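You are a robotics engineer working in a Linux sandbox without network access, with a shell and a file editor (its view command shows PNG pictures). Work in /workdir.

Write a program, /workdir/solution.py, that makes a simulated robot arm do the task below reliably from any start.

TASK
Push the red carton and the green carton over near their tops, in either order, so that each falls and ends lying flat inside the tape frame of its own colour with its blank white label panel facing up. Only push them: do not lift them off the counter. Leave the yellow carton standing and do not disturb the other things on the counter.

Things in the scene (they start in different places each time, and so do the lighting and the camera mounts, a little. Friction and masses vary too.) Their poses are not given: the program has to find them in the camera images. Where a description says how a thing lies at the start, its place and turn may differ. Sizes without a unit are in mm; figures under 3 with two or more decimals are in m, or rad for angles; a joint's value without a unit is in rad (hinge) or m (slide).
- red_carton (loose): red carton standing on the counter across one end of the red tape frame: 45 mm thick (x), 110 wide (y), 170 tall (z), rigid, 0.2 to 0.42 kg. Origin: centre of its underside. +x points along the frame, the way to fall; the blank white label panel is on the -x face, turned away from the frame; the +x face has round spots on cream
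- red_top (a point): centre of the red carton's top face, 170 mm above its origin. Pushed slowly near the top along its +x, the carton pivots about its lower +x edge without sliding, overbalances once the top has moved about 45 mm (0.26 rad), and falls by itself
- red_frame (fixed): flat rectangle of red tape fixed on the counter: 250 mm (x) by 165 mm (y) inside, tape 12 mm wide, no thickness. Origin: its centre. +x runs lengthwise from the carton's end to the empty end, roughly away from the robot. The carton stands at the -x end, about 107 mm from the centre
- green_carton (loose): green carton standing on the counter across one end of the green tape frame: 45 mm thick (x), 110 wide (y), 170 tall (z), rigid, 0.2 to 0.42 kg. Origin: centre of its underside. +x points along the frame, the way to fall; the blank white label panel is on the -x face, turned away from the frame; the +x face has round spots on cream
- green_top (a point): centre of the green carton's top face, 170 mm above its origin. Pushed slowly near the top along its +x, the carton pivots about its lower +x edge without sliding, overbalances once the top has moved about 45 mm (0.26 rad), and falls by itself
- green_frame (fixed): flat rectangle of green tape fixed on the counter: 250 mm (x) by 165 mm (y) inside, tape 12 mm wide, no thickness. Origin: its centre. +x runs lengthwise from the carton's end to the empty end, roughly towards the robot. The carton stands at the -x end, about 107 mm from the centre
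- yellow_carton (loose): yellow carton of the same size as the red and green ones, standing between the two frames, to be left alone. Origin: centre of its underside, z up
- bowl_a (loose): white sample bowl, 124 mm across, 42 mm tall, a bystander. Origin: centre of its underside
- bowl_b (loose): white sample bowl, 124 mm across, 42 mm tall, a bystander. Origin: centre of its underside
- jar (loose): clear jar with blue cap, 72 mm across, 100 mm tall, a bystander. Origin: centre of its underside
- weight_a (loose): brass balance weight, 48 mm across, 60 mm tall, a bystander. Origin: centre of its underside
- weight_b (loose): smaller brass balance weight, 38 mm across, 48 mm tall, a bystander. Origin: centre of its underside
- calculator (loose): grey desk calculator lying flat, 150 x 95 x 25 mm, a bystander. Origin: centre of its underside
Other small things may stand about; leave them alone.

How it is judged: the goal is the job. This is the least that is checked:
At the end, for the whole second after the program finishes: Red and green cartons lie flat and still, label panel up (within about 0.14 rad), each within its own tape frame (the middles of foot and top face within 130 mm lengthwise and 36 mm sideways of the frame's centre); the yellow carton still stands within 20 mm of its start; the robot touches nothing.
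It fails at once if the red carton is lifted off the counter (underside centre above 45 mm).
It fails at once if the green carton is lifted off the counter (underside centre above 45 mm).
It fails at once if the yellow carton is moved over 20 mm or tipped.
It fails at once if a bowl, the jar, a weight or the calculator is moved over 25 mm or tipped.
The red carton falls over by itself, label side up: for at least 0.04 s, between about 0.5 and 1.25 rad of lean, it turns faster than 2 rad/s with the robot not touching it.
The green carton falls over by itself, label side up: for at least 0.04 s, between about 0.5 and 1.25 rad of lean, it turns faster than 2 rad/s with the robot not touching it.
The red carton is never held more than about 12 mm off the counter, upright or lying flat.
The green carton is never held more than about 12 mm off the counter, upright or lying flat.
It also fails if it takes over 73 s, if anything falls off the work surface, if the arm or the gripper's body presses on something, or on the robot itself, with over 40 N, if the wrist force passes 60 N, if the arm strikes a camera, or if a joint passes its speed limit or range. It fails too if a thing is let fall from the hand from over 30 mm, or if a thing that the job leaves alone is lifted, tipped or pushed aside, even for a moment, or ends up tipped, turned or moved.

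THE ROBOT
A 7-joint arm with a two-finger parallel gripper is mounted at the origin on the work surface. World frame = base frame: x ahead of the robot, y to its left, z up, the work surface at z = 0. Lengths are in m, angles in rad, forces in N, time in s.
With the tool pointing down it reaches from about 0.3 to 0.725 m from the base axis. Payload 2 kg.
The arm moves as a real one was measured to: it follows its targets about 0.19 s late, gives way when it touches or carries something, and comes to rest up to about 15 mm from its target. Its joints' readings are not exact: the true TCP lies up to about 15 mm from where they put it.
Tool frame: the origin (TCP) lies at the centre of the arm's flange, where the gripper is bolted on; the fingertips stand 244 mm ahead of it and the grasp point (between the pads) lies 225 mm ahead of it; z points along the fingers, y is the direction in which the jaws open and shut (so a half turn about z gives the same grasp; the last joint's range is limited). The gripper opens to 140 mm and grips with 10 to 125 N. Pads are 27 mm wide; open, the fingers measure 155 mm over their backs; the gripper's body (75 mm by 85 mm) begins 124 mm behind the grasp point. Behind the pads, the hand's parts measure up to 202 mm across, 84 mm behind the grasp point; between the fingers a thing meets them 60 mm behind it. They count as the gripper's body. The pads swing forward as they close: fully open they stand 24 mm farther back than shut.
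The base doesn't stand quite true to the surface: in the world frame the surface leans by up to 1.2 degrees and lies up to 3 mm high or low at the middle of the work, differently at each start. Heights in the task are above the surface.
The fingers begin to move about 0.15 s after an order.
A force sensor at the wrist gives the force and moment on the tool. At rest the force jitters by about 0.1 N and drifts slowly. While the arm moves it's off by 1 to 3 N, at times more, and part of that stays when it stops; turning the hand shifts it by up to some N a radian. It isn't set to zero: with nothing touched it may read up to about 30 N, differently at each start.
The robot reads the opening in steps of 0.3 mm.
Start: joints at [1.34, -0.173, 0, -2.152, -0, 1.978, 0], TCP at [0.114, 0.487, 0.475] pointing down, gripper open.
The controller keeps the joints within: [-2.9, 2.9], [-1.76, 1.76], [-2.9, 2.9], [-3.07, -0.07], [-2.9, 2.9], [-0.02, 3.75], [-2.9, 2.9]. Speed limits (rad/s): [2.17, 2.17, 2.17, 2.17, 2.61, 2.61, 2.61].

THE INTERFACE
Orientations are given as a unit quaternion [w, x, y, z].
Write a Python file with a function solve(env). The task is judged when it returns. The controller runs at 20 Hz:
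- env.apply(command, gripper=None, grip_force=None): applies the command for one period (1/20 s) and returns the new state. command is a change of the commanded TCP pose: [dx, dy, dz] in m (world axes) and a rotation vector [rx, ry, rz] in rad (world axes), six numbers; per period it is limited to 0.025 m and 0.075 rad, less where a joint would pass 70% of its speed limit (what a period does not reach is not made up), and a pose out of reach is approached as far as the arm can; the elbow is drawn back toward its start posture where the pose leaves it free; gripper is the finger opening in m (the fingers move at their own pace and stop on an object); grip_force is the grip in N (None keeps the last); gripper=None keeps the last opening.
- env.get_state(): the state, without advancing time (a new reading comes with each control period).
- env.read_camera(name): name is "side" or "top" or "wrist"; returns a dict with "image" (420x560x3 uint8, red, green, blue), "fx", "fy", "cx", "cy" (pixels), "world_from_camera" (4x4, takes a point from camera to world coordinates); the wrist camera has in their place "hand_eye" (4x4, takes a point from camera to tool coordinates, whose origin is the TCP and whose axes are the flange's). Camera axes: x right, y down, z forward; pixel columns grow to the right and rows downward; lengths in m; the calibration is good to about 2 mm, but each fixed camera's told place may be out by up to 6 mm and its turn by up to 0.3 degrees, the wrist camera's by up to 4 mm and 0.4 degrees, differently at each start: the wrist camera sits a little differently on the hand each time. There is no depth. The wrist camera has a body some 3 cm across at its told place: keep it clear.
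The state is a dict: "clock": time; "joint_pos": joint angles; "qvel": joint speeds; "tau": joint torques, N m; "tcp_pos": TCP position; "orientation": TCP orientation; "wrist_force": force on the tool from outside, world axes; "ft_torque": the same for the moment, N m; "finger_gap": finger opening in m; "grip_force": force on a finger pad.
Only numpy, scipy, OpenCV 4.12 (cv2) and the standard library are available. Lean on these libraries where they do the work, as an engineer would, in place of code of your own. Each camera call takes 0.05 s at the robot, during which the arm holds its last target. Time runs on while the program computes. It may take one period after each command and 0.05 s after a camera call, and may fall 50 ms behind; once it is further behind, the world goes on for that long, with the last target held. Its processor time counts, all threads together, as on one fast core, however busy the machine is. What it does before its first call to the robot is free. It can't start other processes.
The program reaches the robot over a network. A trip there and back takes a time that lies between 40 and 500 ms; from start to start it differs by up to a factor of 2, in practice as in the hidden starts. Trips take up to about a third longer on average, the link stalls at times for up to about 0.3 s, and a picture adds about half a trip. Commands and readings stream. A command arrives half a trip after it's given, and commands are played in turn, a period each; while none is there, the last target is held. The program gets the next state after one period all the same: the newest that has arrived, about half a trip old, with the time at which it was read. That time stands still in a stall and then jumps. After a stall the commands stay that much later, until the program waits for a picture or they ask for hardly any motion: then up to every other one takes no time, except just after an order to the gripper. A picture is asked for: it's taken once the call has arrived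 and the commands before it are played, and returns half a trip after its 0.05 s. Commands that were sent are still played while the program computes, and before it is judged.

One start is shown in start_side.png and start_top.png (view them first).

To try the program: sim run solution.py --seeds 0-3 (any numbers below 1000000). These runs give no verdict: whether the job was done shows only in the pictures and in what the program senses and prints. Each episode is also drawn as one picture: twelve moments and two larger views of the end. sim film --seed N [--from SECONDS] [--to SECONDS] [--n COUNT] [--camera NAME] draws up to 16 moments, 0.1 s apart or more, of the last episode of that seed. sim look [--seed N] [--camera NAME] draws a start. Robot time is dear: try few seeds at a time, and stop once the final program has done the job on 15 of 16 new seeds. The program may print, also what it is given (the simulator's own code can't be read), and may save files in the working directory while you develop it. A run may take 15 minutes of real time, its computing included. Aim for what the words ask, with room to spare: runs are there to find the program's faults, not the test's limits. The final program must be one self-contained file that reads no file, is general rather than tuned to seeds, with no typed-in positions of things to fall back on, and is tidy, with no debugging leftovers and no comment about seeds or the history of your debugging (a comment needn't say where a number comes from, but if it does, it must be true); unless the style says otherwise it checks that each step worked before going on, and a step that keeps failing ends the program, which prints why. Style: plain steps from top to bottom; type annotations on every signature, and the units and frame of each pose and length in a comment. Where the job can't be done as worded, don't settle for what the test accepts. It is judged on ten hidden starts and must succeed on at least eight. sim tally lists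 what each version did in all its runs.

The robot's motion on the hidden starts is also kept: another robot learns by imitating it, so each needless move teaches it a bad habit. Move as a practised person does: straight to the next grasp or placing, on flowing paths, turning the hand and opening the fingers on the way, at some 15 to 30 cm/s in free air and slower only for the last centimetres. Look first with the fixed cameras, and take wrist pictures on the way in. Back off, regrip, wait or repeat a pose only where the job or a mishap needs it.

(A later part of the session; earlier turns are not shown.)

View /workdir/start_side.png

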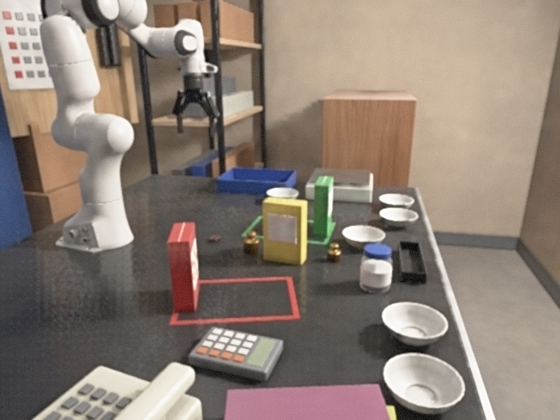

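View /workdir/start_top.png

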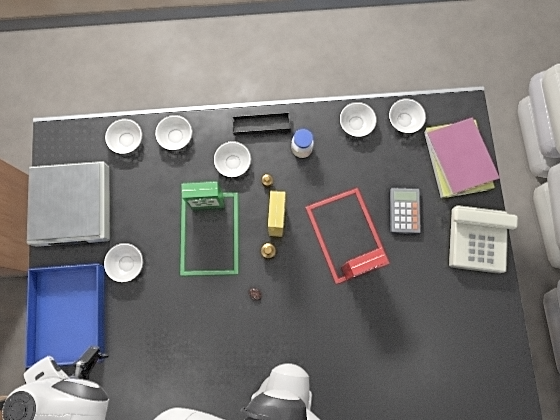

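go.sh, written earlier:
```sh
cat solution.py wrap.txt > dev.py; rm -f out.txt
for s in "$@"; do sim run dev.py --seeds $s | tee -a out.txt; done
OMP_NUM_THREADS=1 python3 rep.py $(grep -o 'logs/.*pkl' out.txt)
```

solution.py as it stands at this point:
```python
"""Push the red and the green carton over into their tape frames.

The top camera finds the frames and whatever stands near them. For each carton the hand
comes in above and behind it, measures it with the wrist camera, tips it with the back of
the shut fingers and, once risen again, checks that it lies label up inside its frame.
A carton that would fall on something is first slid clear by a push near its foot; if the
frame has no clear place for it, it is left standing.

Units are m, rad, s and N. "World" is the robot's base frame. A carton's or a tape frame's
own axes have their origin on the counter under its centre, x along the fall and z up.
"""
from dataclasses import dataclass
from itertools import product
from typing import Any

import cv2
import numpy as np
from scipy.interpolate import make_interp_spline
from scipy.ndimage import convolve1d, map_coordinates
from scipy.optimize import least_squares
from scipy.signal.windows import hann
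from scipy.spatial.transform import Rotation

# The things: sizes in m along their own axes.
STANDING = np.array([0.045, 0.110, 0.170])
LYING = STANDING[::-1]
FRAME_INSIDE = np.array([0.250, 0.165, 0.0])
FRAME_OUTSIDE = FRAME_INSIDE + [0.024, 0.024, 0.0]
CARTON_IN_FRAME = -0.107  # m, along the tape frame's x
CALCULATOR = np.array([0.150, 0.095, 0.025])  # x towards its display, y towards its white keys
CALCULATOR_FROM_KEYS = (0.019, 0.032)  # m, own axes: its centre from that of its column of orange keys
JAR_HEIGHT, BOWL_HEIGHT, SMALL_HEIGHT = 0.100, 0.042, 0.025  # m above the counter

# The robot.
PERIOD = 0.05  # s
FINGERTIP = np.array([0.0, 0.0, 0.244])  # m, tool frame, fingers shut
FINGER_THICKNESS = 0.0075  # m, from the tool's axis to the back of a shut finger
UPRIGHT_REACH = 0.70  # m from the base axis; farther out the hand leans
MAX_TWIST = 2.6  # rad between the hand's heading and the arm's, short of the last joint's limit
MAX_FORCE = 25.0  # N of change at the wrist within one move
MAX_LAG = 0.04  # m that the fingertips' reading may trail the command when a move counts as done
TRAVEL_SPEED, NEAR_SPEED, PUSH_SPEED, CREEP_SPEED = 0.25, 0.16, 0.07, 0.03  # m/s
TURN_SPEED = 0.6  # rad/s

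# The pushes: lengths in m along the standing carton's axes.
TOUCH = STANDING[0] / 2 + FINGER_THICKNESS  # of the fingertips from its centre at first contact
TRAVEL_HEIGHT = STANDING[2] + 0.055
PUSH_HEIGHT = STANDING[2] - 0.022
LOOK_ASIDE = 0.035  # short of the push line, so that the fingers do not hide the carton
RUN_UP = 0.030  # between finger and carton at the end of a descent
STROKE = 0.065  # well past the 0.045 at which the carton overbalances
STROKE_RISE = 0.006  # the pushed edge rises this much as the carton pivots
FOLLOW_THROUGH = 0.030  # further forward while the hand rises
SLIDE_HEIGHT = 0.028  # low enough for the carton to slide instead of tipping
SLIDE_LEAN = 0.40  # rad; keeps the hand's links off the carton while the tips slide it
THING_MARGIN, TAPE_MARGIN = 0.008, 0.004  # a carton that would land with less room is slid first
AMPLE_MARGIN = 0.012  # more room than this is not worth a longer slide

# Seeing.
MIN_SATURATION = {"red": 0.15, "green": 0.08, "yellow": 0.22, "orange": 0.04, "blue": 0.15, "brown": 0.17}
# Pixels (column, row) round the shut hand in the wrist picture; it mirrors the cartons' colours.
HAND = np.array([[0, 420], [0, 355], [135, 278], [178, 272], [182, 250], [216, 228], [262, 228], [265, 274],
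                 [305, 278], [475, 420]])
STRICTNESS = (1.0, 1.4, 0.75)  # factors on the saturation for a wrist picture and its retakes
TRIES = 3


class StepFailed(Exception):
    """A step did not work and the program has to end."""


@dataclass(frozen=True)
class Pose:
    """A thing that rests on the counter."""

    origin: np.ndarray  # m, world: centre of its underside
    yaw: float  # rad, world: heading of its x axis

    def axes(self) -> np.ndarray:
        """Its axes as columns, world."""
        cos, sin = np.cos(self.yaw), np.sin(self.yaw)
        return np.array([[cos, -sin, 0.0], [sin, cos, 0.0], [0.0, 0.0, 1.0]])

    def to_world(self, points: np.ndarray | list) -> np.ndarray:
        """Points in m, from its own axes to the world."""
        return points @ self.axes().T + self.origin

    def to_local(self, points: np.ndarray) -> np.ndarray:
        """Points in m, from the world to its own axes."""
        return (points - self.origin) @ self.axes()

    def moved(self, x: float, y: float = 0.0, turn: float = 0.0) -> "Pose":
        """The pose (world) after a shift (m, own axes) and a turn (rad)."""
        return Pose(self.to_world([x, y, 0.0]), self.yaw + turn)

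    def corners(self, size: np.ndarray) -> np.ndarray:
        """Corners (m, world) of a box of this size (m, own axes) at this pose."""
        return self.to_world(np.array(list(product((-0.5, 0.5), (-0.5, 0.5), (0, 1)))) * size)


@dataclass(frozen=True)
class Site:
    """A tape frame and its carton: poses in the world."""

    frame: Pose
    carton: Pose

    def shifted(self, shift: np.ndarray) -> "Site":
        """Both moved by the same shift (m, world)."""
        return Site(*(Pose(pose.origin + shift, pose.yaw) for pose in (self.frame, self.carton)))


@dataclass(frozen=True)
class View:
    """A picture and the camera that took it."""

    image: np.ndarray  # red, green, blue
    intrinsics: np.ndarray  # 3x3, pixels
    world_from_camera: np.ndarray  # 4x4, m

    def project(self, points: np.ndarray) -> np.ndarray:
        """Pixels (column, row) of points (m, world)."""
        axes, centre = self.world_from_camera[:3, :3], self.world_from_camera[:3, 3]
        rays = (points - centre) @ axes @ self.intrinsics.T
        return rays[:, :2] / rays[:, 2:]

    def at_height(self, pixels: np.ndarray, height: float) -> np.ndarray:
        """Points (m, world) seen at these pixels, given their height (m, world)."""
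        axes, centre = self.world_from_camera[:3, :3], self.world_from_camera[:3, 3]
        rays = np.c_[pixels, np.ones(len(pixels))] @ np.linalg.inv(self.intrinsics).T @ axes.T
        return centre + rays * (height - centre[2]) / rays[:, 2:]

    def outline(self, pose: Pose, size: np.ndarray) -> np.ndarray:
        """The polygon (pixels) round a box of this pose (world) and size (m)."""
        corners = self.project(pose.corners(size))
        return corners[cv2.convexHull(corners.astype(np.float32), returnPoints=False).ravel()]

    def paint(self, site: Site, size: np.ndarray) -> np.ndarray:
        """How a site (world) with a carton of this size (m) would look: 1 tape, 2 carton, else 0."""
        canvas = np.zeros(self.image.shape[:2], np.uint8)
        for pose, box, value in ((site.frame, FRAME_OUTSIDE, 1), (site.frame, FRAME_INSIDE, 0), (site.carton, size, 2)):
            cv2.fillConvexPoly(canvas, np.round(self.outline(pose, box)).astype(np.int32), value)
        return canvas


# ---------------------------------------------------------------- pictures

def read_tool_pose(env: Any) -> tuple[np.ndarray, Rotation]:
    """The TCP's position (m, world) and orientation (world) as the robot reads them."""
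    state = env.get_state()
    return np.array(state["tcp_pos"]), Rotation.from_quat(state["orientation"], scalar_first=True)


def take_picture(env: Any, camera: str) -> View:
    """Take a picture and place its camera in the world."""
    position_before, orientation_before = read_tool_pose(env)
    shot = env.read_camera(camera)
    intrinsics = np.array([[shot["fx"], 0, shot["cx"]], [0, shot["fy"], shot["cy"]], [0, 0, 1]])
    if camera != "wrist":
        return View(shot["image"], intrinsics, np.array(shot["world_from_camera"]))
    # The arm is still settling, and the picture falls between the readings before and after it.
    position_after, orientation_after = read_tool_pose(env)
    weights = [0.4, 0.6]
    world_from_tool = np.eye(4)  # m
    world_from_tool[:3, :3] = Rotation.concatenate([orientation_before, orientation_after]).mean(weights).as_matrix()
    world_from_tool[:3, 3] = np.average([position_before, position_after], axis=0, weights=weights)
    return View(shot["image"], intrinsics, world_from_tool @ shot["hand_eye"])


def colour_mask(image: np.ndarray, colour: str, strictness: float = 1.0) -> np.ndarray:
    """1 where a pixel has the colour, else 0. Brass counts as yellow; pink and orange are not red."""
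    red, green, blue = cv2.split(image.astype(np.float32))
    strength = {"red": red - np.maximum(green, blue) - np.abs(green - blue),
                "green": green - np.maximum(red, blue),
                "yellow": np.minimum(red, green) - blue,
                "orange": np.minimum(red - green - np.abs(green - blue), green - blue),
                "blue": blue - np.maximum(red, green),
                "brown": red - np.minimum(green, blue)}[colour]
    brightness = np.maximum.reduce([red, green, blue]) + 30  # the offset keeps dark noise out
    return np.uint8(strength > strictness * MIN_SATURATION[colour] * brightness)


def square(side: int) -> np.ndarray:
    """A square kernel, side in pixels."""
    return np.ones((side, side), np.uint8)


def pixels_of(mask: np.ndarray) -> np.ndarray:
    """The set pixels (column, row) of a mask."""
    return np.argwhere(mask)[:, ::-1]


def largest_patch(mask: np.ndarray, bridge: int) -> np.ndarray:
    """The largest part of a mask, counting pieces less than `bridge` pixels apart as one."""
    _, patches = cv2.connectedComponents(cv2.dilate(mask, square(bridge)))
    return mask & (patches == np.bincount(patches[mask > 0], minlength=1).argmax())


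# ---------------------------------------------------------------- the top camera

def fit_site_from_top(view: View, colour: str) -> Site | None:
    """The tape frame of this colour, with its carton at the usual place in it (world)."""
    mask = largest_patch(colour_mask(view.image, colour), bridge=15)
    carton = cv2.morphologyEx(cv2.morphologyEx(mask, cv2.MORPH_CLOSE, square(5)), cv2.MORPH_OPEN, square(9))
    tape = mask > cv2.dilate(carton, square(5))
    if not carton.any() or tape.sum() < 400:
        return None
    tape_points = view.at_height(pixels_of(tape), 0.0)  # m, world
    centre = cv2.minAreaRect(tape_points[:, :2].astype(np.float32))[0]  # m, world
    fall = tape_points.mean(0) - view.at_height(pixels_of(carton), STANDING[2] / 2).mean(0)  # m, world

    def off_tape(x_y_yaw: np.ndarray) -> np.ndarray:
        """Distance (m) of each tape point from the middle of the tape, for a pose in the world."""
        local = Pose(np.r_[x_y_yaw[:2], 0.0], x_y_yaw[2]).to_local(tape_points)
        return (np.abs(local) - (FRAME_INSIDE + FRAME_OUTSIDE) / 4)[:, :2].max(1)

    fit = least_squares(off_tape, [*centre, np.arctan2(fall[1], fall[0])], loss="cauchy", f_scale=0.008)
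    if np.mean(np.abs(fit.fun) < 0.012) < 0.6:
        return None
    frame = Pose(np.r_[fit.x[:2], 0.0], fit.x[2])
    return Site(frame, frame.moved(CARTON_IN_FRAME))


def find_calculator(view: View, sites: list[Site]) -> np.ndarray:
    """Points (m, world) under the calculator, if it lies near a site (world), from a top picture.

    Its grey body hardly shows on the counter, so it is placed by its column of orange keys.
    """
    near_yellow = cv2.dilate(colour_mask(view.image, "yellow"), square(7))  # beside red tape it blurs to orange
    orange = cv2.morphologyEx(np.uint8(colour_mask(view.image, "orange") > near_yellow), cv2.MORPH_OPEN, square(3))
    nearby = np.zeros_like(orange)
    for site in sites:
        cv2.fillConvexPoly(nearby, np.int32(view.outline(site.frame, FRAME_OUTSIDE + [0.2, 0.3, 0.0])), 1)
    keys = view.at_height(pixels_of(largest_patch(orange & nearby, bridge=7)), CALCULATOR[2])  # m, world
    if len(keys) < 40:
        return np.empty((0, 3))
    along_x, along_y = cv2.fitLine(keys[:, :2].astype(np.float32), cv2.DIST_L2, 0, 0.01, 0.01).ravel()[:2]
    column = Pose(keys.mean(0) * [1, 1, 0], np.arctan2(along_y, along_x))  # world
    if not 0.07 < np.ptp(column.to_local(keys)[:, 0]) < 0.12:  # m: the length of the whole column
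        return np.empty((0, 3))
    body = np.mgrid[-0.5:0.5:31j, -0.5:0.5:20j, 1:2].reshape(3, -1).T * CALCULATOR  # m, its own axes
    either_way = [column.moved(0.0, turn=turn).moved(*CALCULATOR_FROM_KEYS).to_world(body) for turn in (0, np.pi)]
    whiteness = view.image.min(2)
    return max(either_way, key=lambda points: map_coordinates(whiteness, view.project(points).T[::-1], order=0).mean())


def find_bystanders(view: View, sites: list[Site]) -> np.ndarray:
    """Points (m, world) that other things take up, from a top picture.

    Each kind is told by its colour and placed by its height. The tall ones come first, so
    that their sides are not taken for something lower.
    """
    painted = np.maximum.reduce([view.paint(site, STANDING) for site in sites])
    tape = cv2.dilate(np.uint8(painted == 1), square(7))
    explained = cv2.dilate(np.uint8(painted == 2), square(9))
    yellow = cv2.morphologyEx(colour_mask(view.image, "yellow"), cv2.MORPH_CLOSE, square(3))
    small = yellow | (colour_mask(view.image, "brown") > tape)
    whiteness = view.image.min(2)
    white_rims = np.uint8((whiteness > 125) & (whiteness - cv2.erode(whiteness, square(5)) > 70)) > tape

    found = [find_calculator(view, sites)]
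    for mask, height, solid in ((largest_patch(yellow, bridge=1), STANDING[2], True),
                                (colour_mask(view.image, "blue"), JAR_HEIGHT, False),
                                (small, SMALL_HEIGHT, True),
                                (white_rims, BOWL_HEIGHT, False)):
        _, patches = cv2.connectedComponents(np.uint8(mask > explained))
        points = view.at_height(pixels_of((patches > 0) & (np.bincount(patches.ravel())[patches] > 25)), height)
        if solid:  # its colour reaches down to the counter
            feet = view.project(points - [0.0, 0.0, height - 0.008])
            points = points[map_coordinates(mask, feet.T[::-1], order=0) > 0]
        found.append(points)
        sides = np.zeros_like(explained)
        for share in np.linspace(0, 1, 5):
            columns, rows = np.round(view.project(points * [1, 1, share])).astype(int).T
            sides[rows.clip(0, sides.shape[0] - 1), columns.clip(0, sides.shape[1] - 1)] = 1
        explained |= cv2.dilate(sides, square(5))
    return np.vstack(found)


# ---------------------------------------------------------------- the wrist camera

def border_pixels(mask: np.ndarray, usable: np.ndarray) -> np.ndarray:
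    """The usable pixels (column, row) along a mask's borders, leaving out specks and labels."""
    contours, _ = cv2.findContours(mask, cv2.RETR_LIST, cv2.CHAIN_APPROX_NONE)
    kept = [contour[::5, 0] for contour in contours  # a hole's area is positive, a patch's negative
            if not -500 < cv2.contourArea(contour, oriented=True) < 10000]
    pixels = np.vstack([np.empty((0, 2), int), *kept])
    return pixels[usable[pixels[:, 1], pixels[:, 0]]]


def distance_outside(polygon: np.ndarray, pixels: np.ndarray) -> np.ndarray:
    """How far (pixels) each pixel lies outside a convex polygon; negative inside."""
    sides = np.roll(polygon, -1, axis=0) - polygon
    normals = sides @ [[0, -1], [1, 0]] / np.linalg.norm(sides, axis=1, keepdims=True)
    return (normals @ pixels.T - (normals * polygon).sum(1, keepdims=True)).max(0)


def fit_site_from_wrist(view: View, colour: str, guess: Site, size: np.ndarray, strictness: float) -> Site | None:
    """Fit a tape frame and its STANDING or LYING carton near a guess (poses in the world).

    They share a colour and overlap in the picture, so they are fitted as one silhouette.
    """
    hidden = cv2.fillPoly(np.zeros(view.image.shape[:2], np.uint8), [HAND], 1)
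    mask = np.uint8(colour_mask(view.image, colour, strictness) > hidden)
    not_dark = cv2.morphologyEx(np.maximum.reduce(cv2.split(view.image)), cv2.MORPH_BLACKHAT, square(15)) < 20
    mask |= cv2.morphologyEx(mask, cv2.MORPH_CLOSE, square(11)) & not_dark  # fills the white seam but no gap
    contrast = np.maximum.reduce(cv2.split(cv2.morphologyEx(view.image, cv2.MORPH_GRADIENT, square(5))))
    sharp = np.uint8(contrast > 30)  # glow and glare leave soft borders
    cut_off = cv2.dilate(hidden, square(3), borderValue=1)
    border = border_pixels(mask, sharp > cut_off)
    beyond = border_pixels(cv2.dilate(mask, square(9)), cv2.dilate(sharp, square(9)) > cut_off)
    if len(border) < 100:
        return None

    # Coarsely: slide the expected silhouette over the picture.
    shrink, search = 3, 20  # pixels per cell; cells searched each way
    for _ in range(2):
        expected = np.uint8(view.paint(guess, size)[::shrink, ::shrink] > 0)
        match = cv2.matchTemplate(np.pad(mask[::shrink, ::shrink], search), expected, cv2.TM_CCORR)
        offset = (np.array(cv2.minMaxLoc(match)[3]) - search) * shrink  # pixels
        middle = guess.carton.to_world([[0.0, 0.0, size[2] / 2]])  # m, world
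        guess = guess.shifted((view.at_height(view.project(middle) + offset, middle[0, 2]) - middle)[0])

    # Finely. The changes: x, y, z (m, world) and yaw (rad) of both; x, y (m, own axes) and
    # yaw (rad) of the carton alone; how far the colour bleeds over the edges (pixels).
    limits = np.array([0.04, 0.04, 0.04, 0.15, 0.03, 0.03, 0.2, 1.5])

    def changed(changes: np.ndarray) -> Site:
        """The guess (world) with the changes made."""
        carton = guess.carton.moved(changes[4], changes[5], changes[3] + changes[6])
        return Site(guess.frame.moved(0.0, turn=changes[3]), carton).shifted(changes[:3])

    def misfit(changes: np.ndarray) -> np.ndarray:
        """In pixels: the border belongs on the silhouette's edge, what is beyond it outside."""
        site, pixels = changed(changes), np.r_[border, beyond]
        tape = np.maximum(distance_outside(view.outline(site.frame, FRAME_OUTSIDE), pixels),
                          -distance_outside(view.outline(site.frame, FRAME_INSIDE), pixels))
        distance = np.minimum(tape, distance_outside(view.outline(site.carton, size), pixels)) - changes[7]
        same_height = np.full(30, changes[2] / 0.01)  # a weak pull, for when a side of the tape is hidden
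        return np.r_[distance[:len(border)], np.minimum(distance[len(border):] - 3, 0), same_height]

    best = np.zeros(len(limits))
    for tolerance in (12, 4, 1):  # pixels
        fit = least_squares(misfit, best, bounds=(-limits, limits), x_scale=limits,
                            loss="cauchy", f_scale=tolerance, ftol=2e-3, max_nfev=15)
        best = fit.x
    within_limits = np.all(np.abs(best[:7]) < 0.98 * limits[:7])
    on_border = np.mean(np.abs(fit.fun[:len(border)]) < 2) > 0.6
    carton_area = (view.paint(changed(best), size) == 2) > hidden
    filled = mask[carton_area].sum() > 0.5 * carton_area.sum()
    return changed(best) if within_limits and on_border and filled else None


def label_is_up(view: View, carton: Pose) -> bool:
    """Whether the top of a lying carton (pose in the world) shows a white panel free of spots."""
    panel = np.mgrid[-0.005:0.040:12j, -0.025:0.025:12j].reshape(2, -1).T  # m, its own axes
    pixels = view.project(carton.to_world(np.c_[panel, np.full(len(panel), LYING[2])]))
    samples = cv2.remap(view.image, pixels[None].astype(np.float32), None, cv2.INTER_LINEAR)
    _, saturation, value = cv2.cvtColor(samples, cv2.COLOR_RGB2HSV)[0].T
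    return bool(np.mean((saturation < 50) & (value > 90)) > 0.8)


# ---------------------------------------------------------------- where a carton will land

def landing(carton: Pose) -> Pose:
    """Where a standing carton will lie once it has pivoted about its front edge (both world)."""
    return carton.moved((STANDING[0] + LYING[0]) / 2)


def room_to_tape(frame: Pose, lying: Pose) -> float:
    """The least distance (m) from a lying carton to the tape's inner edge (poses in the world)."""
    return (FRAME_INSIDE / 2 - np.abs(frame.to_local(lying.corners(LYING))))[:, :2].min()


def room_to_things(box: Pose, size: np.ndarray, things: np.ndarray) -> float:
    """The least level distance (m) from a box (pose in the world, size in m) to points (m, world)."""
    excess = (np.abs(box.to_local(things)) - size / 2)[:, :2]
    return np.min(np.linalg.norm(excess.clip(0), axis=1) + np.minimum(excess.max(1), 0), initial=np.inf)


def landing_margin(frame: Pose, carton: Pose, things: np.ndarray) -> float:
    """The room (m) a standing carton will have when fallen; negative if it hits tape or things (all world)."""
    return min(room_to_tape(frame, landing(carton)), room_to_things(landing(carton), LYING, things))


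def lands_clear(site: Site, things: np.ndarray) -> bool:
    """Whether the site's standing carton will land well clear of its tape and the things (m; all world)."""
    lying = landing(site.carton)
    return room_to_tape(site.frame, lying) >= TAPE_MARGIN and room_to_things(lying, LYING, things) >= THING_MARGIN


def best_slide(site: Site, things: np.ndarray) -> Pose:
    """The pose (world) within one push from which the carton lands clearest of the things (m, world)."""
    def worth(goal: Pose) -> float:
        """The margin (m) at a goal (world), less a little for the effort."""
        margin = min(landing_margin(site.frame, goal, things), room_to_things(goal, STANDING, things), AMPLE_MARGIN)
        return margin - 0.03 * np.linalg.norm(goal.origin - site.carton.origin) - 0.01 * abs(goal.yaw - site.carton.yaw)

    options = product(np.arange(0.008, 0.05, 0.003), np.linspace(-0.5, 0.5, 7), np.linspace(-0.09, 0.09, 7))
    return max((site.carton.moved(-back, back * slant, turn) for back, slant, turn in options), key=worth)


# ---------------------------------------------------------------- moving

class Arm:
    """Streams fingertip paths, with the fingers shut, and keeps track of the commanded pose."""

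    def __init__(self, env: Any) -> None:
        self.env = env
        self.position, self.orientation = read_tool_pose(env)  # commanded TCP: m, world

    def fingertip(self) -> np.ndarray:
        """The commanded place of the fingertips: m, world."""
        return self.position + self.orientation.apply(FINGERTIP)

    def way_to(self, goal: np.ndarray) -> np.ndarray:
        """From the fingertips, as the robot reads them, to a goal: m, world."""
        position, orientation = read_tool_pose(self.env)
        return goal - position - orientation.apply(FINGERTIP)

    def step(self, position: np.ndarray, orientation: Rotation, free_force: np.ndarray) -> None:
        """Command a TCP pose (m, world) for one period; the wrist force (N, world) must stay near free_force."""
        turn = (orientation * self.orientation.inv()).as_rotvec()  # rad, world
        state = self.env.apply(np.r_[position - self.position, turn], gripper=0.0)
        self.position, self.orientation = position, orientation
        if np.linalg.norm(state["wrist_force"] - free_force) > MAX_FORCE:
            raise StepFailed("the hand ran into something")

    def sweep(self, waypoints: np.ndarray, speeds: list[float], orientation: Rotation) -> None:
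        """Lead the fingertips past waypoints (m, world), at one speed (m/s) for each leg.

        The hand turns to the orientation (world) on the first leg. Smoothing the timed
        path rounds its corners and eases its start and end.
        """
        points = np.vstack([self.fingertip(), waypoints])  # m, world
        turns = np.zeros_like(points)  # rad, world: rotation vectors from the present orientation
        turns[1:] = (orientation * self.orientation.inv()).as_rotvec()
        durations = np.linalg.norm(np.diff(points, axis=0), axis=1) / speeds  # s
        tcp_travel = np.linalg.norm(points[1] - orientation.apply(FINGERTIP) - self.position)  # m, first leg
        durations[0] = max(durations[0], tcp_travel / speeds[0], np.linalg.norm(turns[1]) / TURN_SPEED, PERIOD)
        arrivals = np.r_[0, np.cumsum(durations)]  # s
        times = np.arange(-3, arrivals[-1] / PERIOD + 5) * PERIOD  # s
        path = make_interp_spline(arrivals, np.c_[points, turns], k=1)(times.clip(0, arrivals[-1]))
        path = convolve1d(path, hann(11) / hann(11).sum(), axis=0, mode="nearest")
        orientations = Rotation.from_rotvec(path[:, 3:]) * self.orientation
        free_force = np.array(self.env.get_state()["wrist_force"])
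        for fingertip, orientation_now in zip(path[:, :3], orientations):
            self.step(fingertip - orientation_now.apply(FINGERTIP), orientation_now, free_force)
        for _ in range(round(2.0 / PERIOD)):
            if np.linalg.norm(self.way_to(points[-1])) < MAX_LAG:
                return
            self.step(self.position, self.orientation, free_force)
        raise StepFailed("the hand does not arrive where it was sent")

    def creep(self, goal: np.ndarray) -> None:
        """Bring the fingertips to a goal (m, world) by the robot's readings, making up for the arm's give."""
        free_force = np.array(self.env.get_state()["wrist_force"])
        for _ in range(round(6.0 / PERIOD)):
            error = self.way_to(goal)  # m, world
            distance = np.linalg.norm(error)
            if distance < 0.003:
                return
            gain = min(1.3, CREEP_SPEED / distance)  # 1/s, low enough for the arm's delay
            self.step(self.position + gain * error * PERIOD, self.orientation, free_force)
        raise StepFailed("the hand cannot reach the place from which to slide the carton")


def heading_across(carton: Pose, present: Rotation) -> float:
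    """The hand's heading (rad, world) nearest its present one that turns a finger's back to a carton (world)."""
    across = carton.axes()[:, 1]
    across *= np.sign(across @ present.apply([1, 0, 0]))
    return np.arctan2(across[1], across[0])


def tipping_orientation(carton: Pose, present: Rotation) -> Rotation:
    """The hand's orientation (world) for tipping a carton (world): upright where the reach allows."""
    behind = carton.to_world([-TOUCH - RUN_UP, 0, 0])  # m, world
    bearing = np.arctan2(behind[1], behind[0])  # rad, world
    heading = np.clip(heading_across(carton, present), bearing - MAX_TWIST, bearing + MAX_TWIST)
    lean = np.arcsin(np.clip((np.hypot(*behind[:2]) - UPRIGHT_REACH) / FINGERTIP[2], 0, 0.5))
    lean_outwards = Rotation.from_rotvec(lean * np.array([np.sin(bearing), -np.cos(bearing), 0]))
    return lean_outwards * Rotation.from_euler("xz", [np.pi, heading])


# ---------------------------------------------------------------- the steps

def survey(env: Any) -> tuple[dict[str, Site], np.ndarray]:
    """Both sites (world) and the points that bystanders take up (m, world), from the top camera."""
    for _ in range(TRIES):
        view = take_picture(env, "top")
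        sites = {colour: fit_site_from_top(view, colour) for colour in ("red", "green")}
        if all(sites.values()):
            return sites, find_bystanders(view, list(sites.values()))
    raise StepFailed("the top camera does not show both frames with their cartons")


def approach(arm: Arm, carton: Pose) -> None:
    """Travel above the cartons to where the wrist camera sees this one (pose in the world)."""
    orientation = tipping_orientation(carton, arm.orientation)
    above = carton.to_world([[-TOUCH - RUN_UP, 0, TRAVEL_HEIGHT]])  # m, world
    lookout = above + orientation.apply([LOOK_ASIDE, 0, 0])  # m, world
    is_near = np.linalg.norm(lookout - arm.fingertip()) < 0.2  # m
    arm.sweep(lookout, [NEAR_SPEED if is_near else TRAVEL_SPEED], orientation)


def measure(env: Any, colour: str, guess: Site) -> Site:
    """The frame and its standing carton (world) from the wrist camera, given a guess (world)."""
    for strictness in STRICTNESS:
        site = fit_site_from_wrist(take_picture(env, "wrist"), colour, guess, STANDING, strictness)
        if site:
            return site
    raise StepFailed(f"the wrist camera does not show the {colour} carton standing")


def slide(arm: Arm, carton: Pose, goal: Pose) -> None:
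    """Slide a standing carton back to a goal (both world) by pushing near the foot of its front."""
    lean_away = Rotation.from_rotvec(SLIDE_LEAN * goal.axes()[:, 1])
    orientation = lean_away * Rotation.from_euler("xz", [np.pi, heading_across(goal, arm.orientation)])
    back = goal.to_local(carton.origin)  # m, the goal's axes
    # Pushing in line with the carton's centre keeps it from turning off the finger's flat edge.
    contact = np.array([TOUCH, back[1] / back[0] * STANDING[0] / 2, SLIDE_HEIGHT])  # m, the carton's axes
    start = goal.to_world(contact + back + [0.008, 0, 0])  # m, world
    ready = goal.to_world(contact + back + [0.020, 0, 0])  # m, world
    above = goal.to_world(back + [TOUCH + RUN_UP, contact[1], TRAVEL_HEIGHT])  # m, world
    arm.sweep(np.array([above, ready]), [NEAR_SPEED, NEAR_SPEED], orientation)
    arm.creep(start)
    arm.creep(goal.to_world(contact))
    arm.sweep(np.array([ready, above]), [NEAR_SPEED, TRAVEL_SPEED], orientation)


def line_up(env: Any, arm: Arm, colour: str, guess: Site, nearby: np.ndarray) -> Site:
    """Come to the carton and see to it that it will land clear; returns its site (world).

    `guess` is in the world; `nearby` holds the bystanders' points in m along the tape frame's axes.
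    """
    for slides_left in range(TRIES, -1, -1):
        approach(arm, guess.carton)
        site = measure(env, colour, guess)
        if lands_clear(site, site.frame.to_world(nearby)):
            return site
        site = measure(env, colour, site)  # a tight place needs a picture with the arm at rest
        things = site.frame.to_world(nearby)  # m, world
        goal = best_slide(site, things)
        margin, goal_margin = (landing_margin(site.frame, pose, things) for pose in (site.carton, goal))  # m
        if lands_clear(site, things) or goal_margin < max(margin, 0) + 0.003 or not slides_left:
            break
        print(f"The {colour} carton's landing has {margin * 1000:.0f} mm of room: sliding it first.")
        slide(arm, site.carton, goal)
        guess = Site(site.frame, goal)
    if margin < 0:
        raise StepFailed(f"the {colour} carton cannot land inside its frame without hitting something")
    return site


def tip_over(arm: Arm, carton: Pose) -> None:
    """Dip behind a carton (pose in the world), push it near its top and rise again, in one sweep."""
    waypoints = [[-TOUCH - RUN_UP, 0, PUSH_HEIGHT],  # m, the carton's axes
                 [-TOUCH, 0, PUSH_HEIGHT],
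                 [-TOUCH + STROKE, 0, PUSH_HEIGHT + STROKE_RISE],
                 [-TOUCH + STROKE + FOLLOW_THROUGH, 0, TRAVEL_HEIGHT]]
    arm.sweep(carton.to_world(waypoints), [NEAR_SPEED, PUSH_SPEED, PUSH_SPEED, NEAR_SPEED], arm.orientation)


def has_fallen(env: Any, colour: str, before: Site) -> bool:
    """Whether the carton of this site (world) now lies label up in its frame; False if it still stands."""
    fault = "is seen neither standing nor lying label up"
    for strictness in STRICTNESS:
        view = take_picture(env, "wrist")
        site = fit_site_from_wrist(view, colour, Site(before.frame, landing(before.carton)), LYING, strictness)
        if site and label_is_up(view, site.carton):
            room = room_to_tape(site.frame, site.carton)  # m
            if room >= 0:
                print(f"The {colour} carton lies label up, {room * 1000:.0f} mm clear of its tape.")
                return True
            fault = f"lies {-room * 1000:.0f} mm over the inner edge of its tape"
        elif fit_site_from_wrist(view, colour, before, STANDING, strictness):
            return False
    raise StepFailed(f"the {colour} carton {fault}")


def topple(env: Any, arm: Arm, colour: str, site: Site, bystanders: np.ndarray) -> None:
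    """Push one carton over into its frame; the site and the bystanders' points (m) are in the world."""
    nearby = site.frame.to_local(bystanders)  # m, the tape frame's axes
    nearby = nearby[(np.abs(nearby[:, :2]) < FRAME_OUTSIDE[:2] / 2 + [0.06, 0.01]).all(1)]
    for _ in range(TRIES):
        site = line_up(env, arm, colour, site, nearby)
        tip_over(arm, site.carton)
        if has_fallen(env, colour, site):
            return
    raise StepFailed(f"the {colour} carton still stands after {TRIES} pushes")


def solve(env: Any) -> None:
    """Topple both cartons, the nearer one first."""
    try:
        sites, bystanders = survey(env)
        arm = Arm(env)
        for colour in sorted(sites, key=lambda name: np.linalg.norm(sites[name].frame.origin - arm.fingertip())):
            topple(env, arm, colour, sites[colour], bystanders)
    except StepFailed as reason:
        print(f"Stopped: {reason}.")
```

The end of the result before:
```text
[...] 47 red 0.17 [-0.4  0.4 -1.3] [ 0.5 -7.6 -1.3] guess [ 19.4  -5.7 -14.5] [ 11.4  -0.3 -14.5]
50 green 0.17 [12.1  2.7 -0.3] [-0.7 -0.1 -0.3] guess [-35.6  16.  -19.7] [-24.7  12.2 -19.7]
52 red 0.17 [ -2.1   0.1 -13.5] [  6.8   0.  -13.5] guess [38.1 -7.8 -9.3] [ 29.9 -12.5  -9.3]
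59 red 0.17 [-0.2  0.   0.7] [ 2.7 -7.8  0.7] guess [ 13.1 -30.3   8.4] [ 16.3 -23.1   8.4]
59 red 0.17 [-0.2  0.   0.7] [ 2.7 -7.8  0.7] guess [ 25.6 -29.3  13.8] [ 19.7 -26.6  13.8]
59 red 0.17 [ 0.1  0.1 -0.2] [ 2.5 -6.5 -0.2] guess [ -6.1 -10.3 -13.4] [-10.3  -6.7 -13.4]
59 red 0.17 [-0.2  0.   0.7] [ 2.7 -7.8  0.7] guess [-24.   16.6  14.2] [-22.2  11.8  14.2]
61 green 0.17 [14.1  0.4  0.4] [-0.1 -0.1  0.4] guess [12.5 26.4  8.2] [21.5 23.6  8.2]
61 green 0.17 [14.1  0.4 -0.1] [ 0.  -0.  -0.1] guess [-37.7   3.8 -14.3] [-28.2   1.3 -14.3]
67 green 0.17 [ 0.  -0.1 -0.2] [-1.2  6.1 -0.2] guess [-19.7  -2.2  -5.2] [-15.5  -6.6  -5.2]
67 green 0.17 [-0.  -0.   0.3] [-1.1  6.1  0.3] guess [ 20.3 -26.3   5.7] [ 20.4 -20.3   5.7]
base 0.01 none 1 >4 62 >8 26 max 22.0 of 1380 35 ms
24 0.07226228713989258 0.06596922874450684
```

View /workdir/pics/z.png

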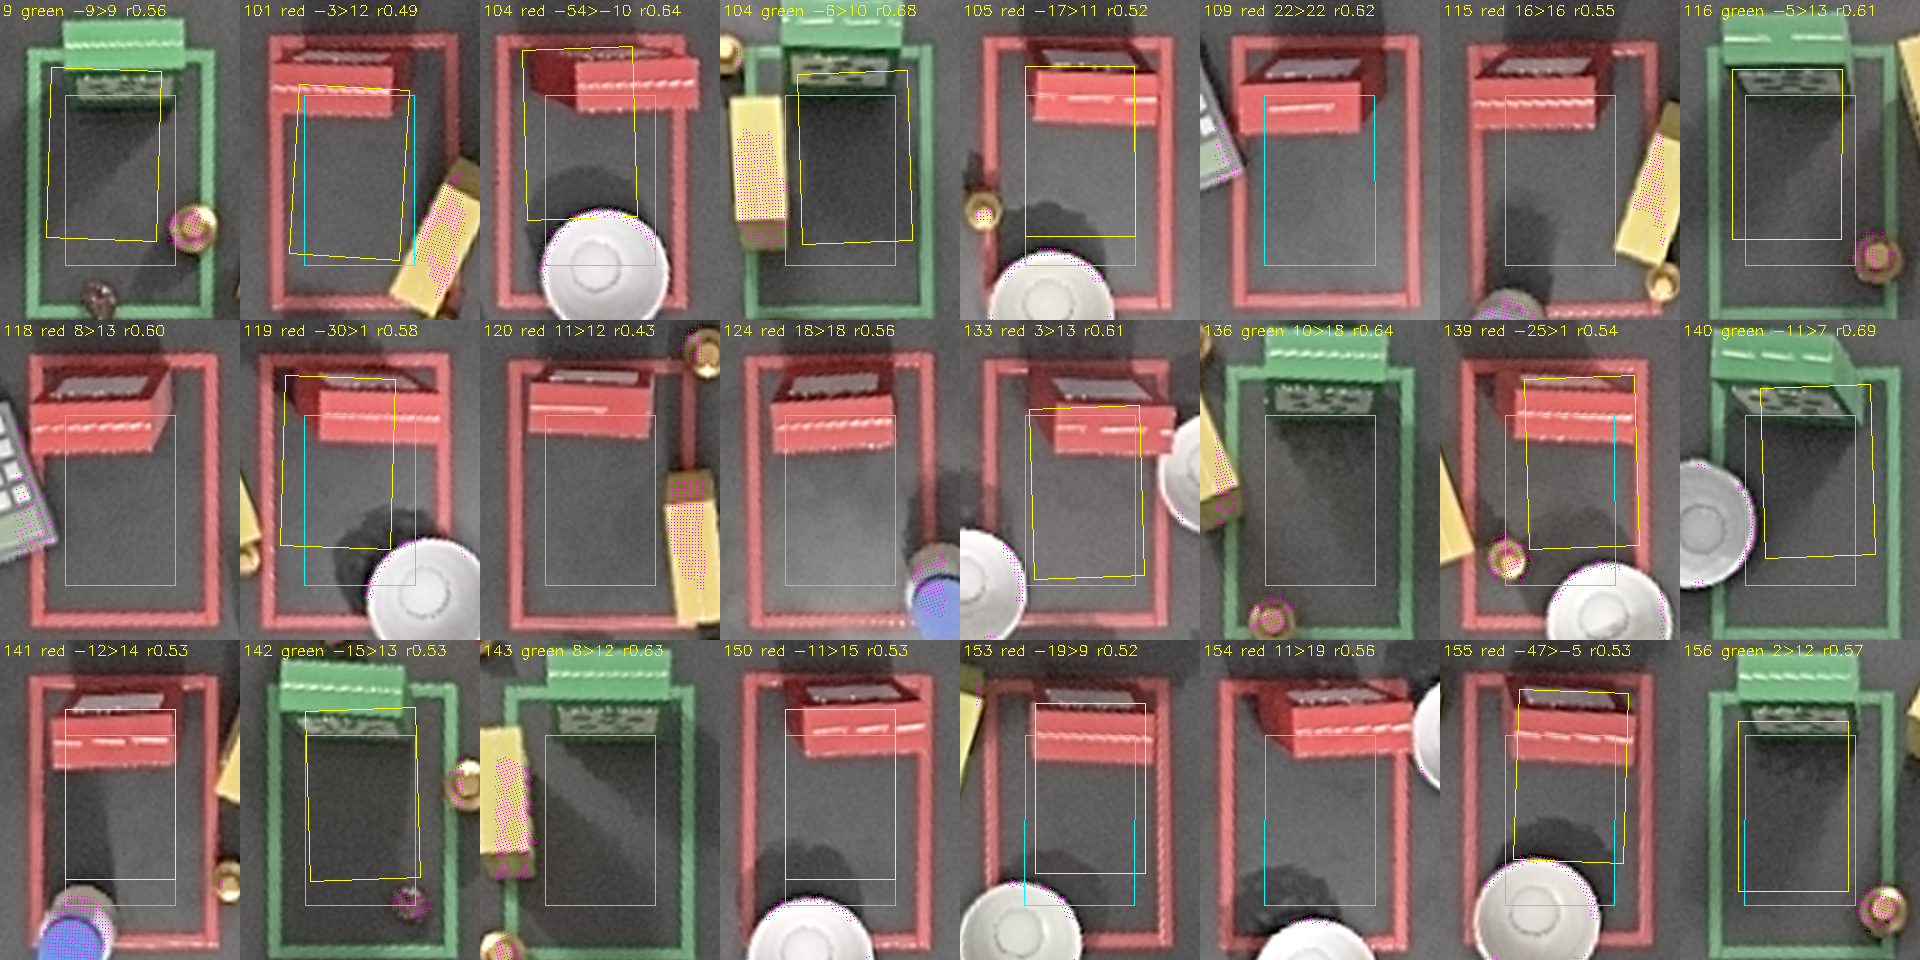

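```bash
cd /workdir; python3 - <<'E'
s=open('solution.py').read()
def R(a,b):
    global s
    assert s.count(a)==1,a
    s=s.replace(a,b)
a=s.index("    hidden = cv2.fillPoly"); b=s.index("    contrast = np.max")
s=s[:a]+'''    hidden = cv2.fillPoly(np.zeros(view.image.shape[:2], np.uint8), [HAND], 1)
    mask = silhouette(view.image, colour, strictness, hidden)
'''+s[b:]
R('''def border_pixels(''','''def silhouette(image: np.ndarray, colour: str, strictness: float, hidden: np.ndarray) -> np.ndarray:
    """The mask of a colour outside the hidden pixels, with the carton's white seam and label filled in."""
    mask = np.uint8(colour_mask(image, colour, strictness) > hidden)
    channels = cv2.split(image)
    not_dark = cv2.morphologyEx(np.maximum.reduce(channels), cv2.MORPH_BLACKHAT, square(15)) < 20
    mask |= cv2.morphologyEx(mask, cv2.MORPH_CLOSE, square(11)) & not_dark
    _, holes = cv2.connectedComponents(1 - (mask | hidden), connectivity=4)
    areas = np.bincount(holes.ravel())  # pixels
    whiteness = np.bincount(holes.ravel(), np.minimum.reduce(channels).ravel()) / areas
    return mask | ((areas < LABEL_AREA) & (whiteness > 170))[holes] & (holes > 0)


def border_pixels(''')
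R("oriented=True) < 10000]","oriented=True) < LABEL_AREA]")
R("leaving out specks and labels.","leaving out specks and small holes.")
R("STRICTNESS = (","LABEL_AREA = 10000  # pixels; a label takes up less of a wrist picture than this\nSTRICTNESS = (")
R("carton_area.sum()\n","carton_area.sum()\n")
R("> 0.5 * carton_area","> 0.6 * carton_area")
open('solution.py','w').write(s)
E
export OMP_NUM_THREADS=1; python3 ev3.py | head -2; python3 ev2.py 0 | grep -v " 0.17 "; awk 'length>120' solution.py
```

```text
base z [  4.  10.   2.   2.   5.   5.   8.  -1.   9.   5.   1.  -9.   4.  -1.   5.  10.   8.  -2.   3.  -2.   1.   1.  -1. -10.  -0.   2.   5.  -0.] 
  lowest Q [82.  82.2 82.2 82.4] landing err median [ 0.6 -2.3  0.2] sd [3.5 4.  1.3] 18 44ms
68
gS z10 gL z7 rS z4 rL z-14 gS z2 gS z2 gS z-4 gL z-5 rS z2 rL z-5 rS z5 rS z8 rS z-10 rS z5 rS z8 rS z6 gS z-1 gS z-0 gS z-1 gS z-1 gS z5 gL z6 rS z9 rS z9 rS z8 rL z5 gS z-9 gL z-14 rS z1 gS z-1 gS z1 gS z-1 gS z-0 gL z-4 rS z4 rS z3 rS z3 rL z1 rS z5 rS z6 rS z10 rS z11 gS z-2 gL z-4 rS z8 rS z7 rS z8 gS z-2 gS z-3 gS z-5 gL z-4 rS z3 rL z1 gS z1 gL z-2 rS z1 gS z-10 gL z-17 rS z-1 rL z-5 gS z2 gL z-0 rS z-0 rL z-3 rS z5 rL z4 gS z-0 gL z-7
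base 0.01 none 0 >4 47 >8 12 max 26.0 of 1360 38 ms
```

```bash
cd /workdir; sed -i 's/> 0.6 \* carton_area/> 0.55 * carton_area/' solution.py; bash go.sh 2000 2002 3000 3001 3002 | grep -v -e drawn -e "1 run" -e printed
```

View /workdir/pics/z.png

```text
seed 2000: ran (14.65 s, 0.06 s of it while the program computed)
  peaks (forces smoothed over 0.04 s; joint_speed as a share of its limit): {'wrist_N': 1.63, 'joint_speed': 0.39}
    The green carton lies label up, 15 mm clear of its tape.
    The red carton lies label up, 18 mm clear of its tape.
    logs/1799219538658563481.pkl
seed 2002: ran (24.83 s, 0.17 s of it while the program computed)
  peaks (forces smoothed over 0.04 s; joint_speed as a share of its limit): {'wrist_N': 1.63, 'joint_speed': 0.47}
    The green carton lies label up, 21 mm clear of its tape.
    The red carton's landing has 5 mm of room: sliding it first.
    The red carton lies label up, 20 mm clear of its tape.
    logs/1799219558697575722.pkl
seed 3000: ran (13.69 s, 0.07 s of it while the program computed)
  peaks (forces smoothed over 0.04 s; joint_speed as a share of its limit): {'wrist_N': 1.65, 'joint_speed': 0.3}
    The green carton lies label up, 16 mm clear of its tape.
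    The red carton lies label up, 14 mm clear of its tape.
    logs/1799219571940003204.pkl
seed 3001: ran (14.2 s, 0.07 s of it while the program computed)
  peaks (forces smoothed over 0.04 s; joint_speed as a share of its limit): {'wrist_N': 1.65, 'joint_speed': 0.37}
    The green carton lies label up, 19 mm clear of its tape.
    The red carton lies label up, 18 mm clear of its tape.
    logs/1799219587116056708.pkl
seed 3002: ran (6.08 s, 0.18 s of it while the program computed)
  peaks (forces smoothed over 0.04 s; joint_speed as a share of its limit): {'wrist_N': 1.52, 'joint_speed': 0.28}
    Stopped: the green carton cannot land inside its frame without hitting something.
    logs/1799219595459613641.pkl
logs/1799219538658563481.pkl q7 min -2.17 q4 max -1.27
   green S frame shift [ 7.7 -7.8 -1.5] z -1 carton [-109.8   -7.7   -6.1] expected [-107.   -0.    0.] 39ms
   green L frame shift [ 6.5 -3.5 -2.1] z -4 carton [-1.1 -8.5 -5.4] expected [ -2.5 -14.3  -6.1] 35ms
The green carton lies label up, 15 mm clear of its tape.
   red S frame shift [  0.2 -13.3   9.1] z 9 carton [-108.3    0.5   -0.4] expected [-107.   -0.    0.] 42ms
   red L frame shift [-4.  -4.5 -2.6] z 6 carton [-0.3 -9.  -1.1] expected [-0.8  0.  -0.4] 40ms
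The red carton lies label up, 18 mm clear of its tape.
logs/1799219558697575722.pkl q7 min -1.94 q4 max -1.12
   green S frame shift [ 7.4 -9.2  0.1] z 0 carton [-100.4   -7.4    1.1] expected [-107.   -0.    0.] 41ms
   green L frame shift [10.7 -4.6 -1.7] z -2 carton [ 4.6 -4.8  1.5] expected [ 7.  -6.3  1.1] 40ms
The green carton lies label up, 21 mm clear of its tape.
   red S frame shift [  3.1 -17.3   1. ] z 1 carton [-109.5   11.9   -1.1] expected [-107.    0.    0.] 43ms
   red S frame shift [-2.  -7.3  1.5] z 2 carton [-110.    11.1   -1.9] expected [-109.5   11.9   -1.1] 42ms
The red carton's landing has 5 mm of room: sliding it first.
   red S frame shift [-0.3 -0.7  1.5] z 4 carton [-114.7   12.1    0.7] expected [-120.9   13.1    1.1] 44ms
   red L frame shift [-2.7  2.3 -4.4] z -0 carton [-9.3  6.5 -1.3] expected [-7.2 12.9  0.7] 45ms
The red carton lies label up, 20 mm clear of its tape.
logs/1799219571940003204.pkl q7 min -1.63 q4 max -1.56
   green S frame shift [  7.7 -10.5  -6.7] z -7 carton [-105.1   -1.2    3.7] expected [-107.    0.    0.] 35ms
   green L frame shift [ 7.6 -4.1 -2.6] z -9 carton [1.6 9.7 2.7] expected [2.4 2.7 3.7] 38ms
The green carton lies label up, 16 mm clear of its tape.
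   red S frame shift [  7.1 -12.3   0.5] z 1 carton [-113.7   -2.4   -5.4] expected [-107.   -0.    0.] 43ms
   red L frame shift [-5.2 -7.9 -3.9] z -3 carton [ 0.7 -9.  -4.8] expected [-6.3 -8.2 -5.4] 46ms
The red carton lies label up, 14 mm clear of its tape.
logs/1799219587116056708.pkl q7 min -2.51 q4 max -1.34
   green S frame shift [12.  -4.   6.6] z 7 carton [-101.4   13.6   -0.8] expected [-107.   -0.    0.] 44ms
   green L frame shift [ 0.8 -1.5  1.1] z 8 carton [3.2 8.2 0.6] expected [ 6.1 12.8 -0.8] 37ms
The green carton lies label up, 19 mm clear of its tape.
   red S frame shift [ -1.2 -12.4   3.1] z 3 carton [-107.4   -0.4    5.6] expected [-107.   -0.    0.] 36ms
   red L frame shift [ 0.1  1.2 -0.9] z 2 carton [-2.6  4.7  5.7] expected [-0.1  5.7  5.6] 41ms
The red carton lies label up, 18 mm clear of its tape.
logs/1799219595459613641.pkl q7 min -1.19 q4 max -1.58
   green S frame shift [10.9 -3.   3.5] z 3 carton [-104.8   -5.8    2.1] expected [-107.   -0.    0.] 38ms
   green S frame shift [ 8.3 -4.6 -0.7] z 3 carton [-104.4   -6.2    2.3] expected [-104.8   -5.8    2.1] 45ms
Stopped: the green carton cannot land inside its frame without hitting something.
```

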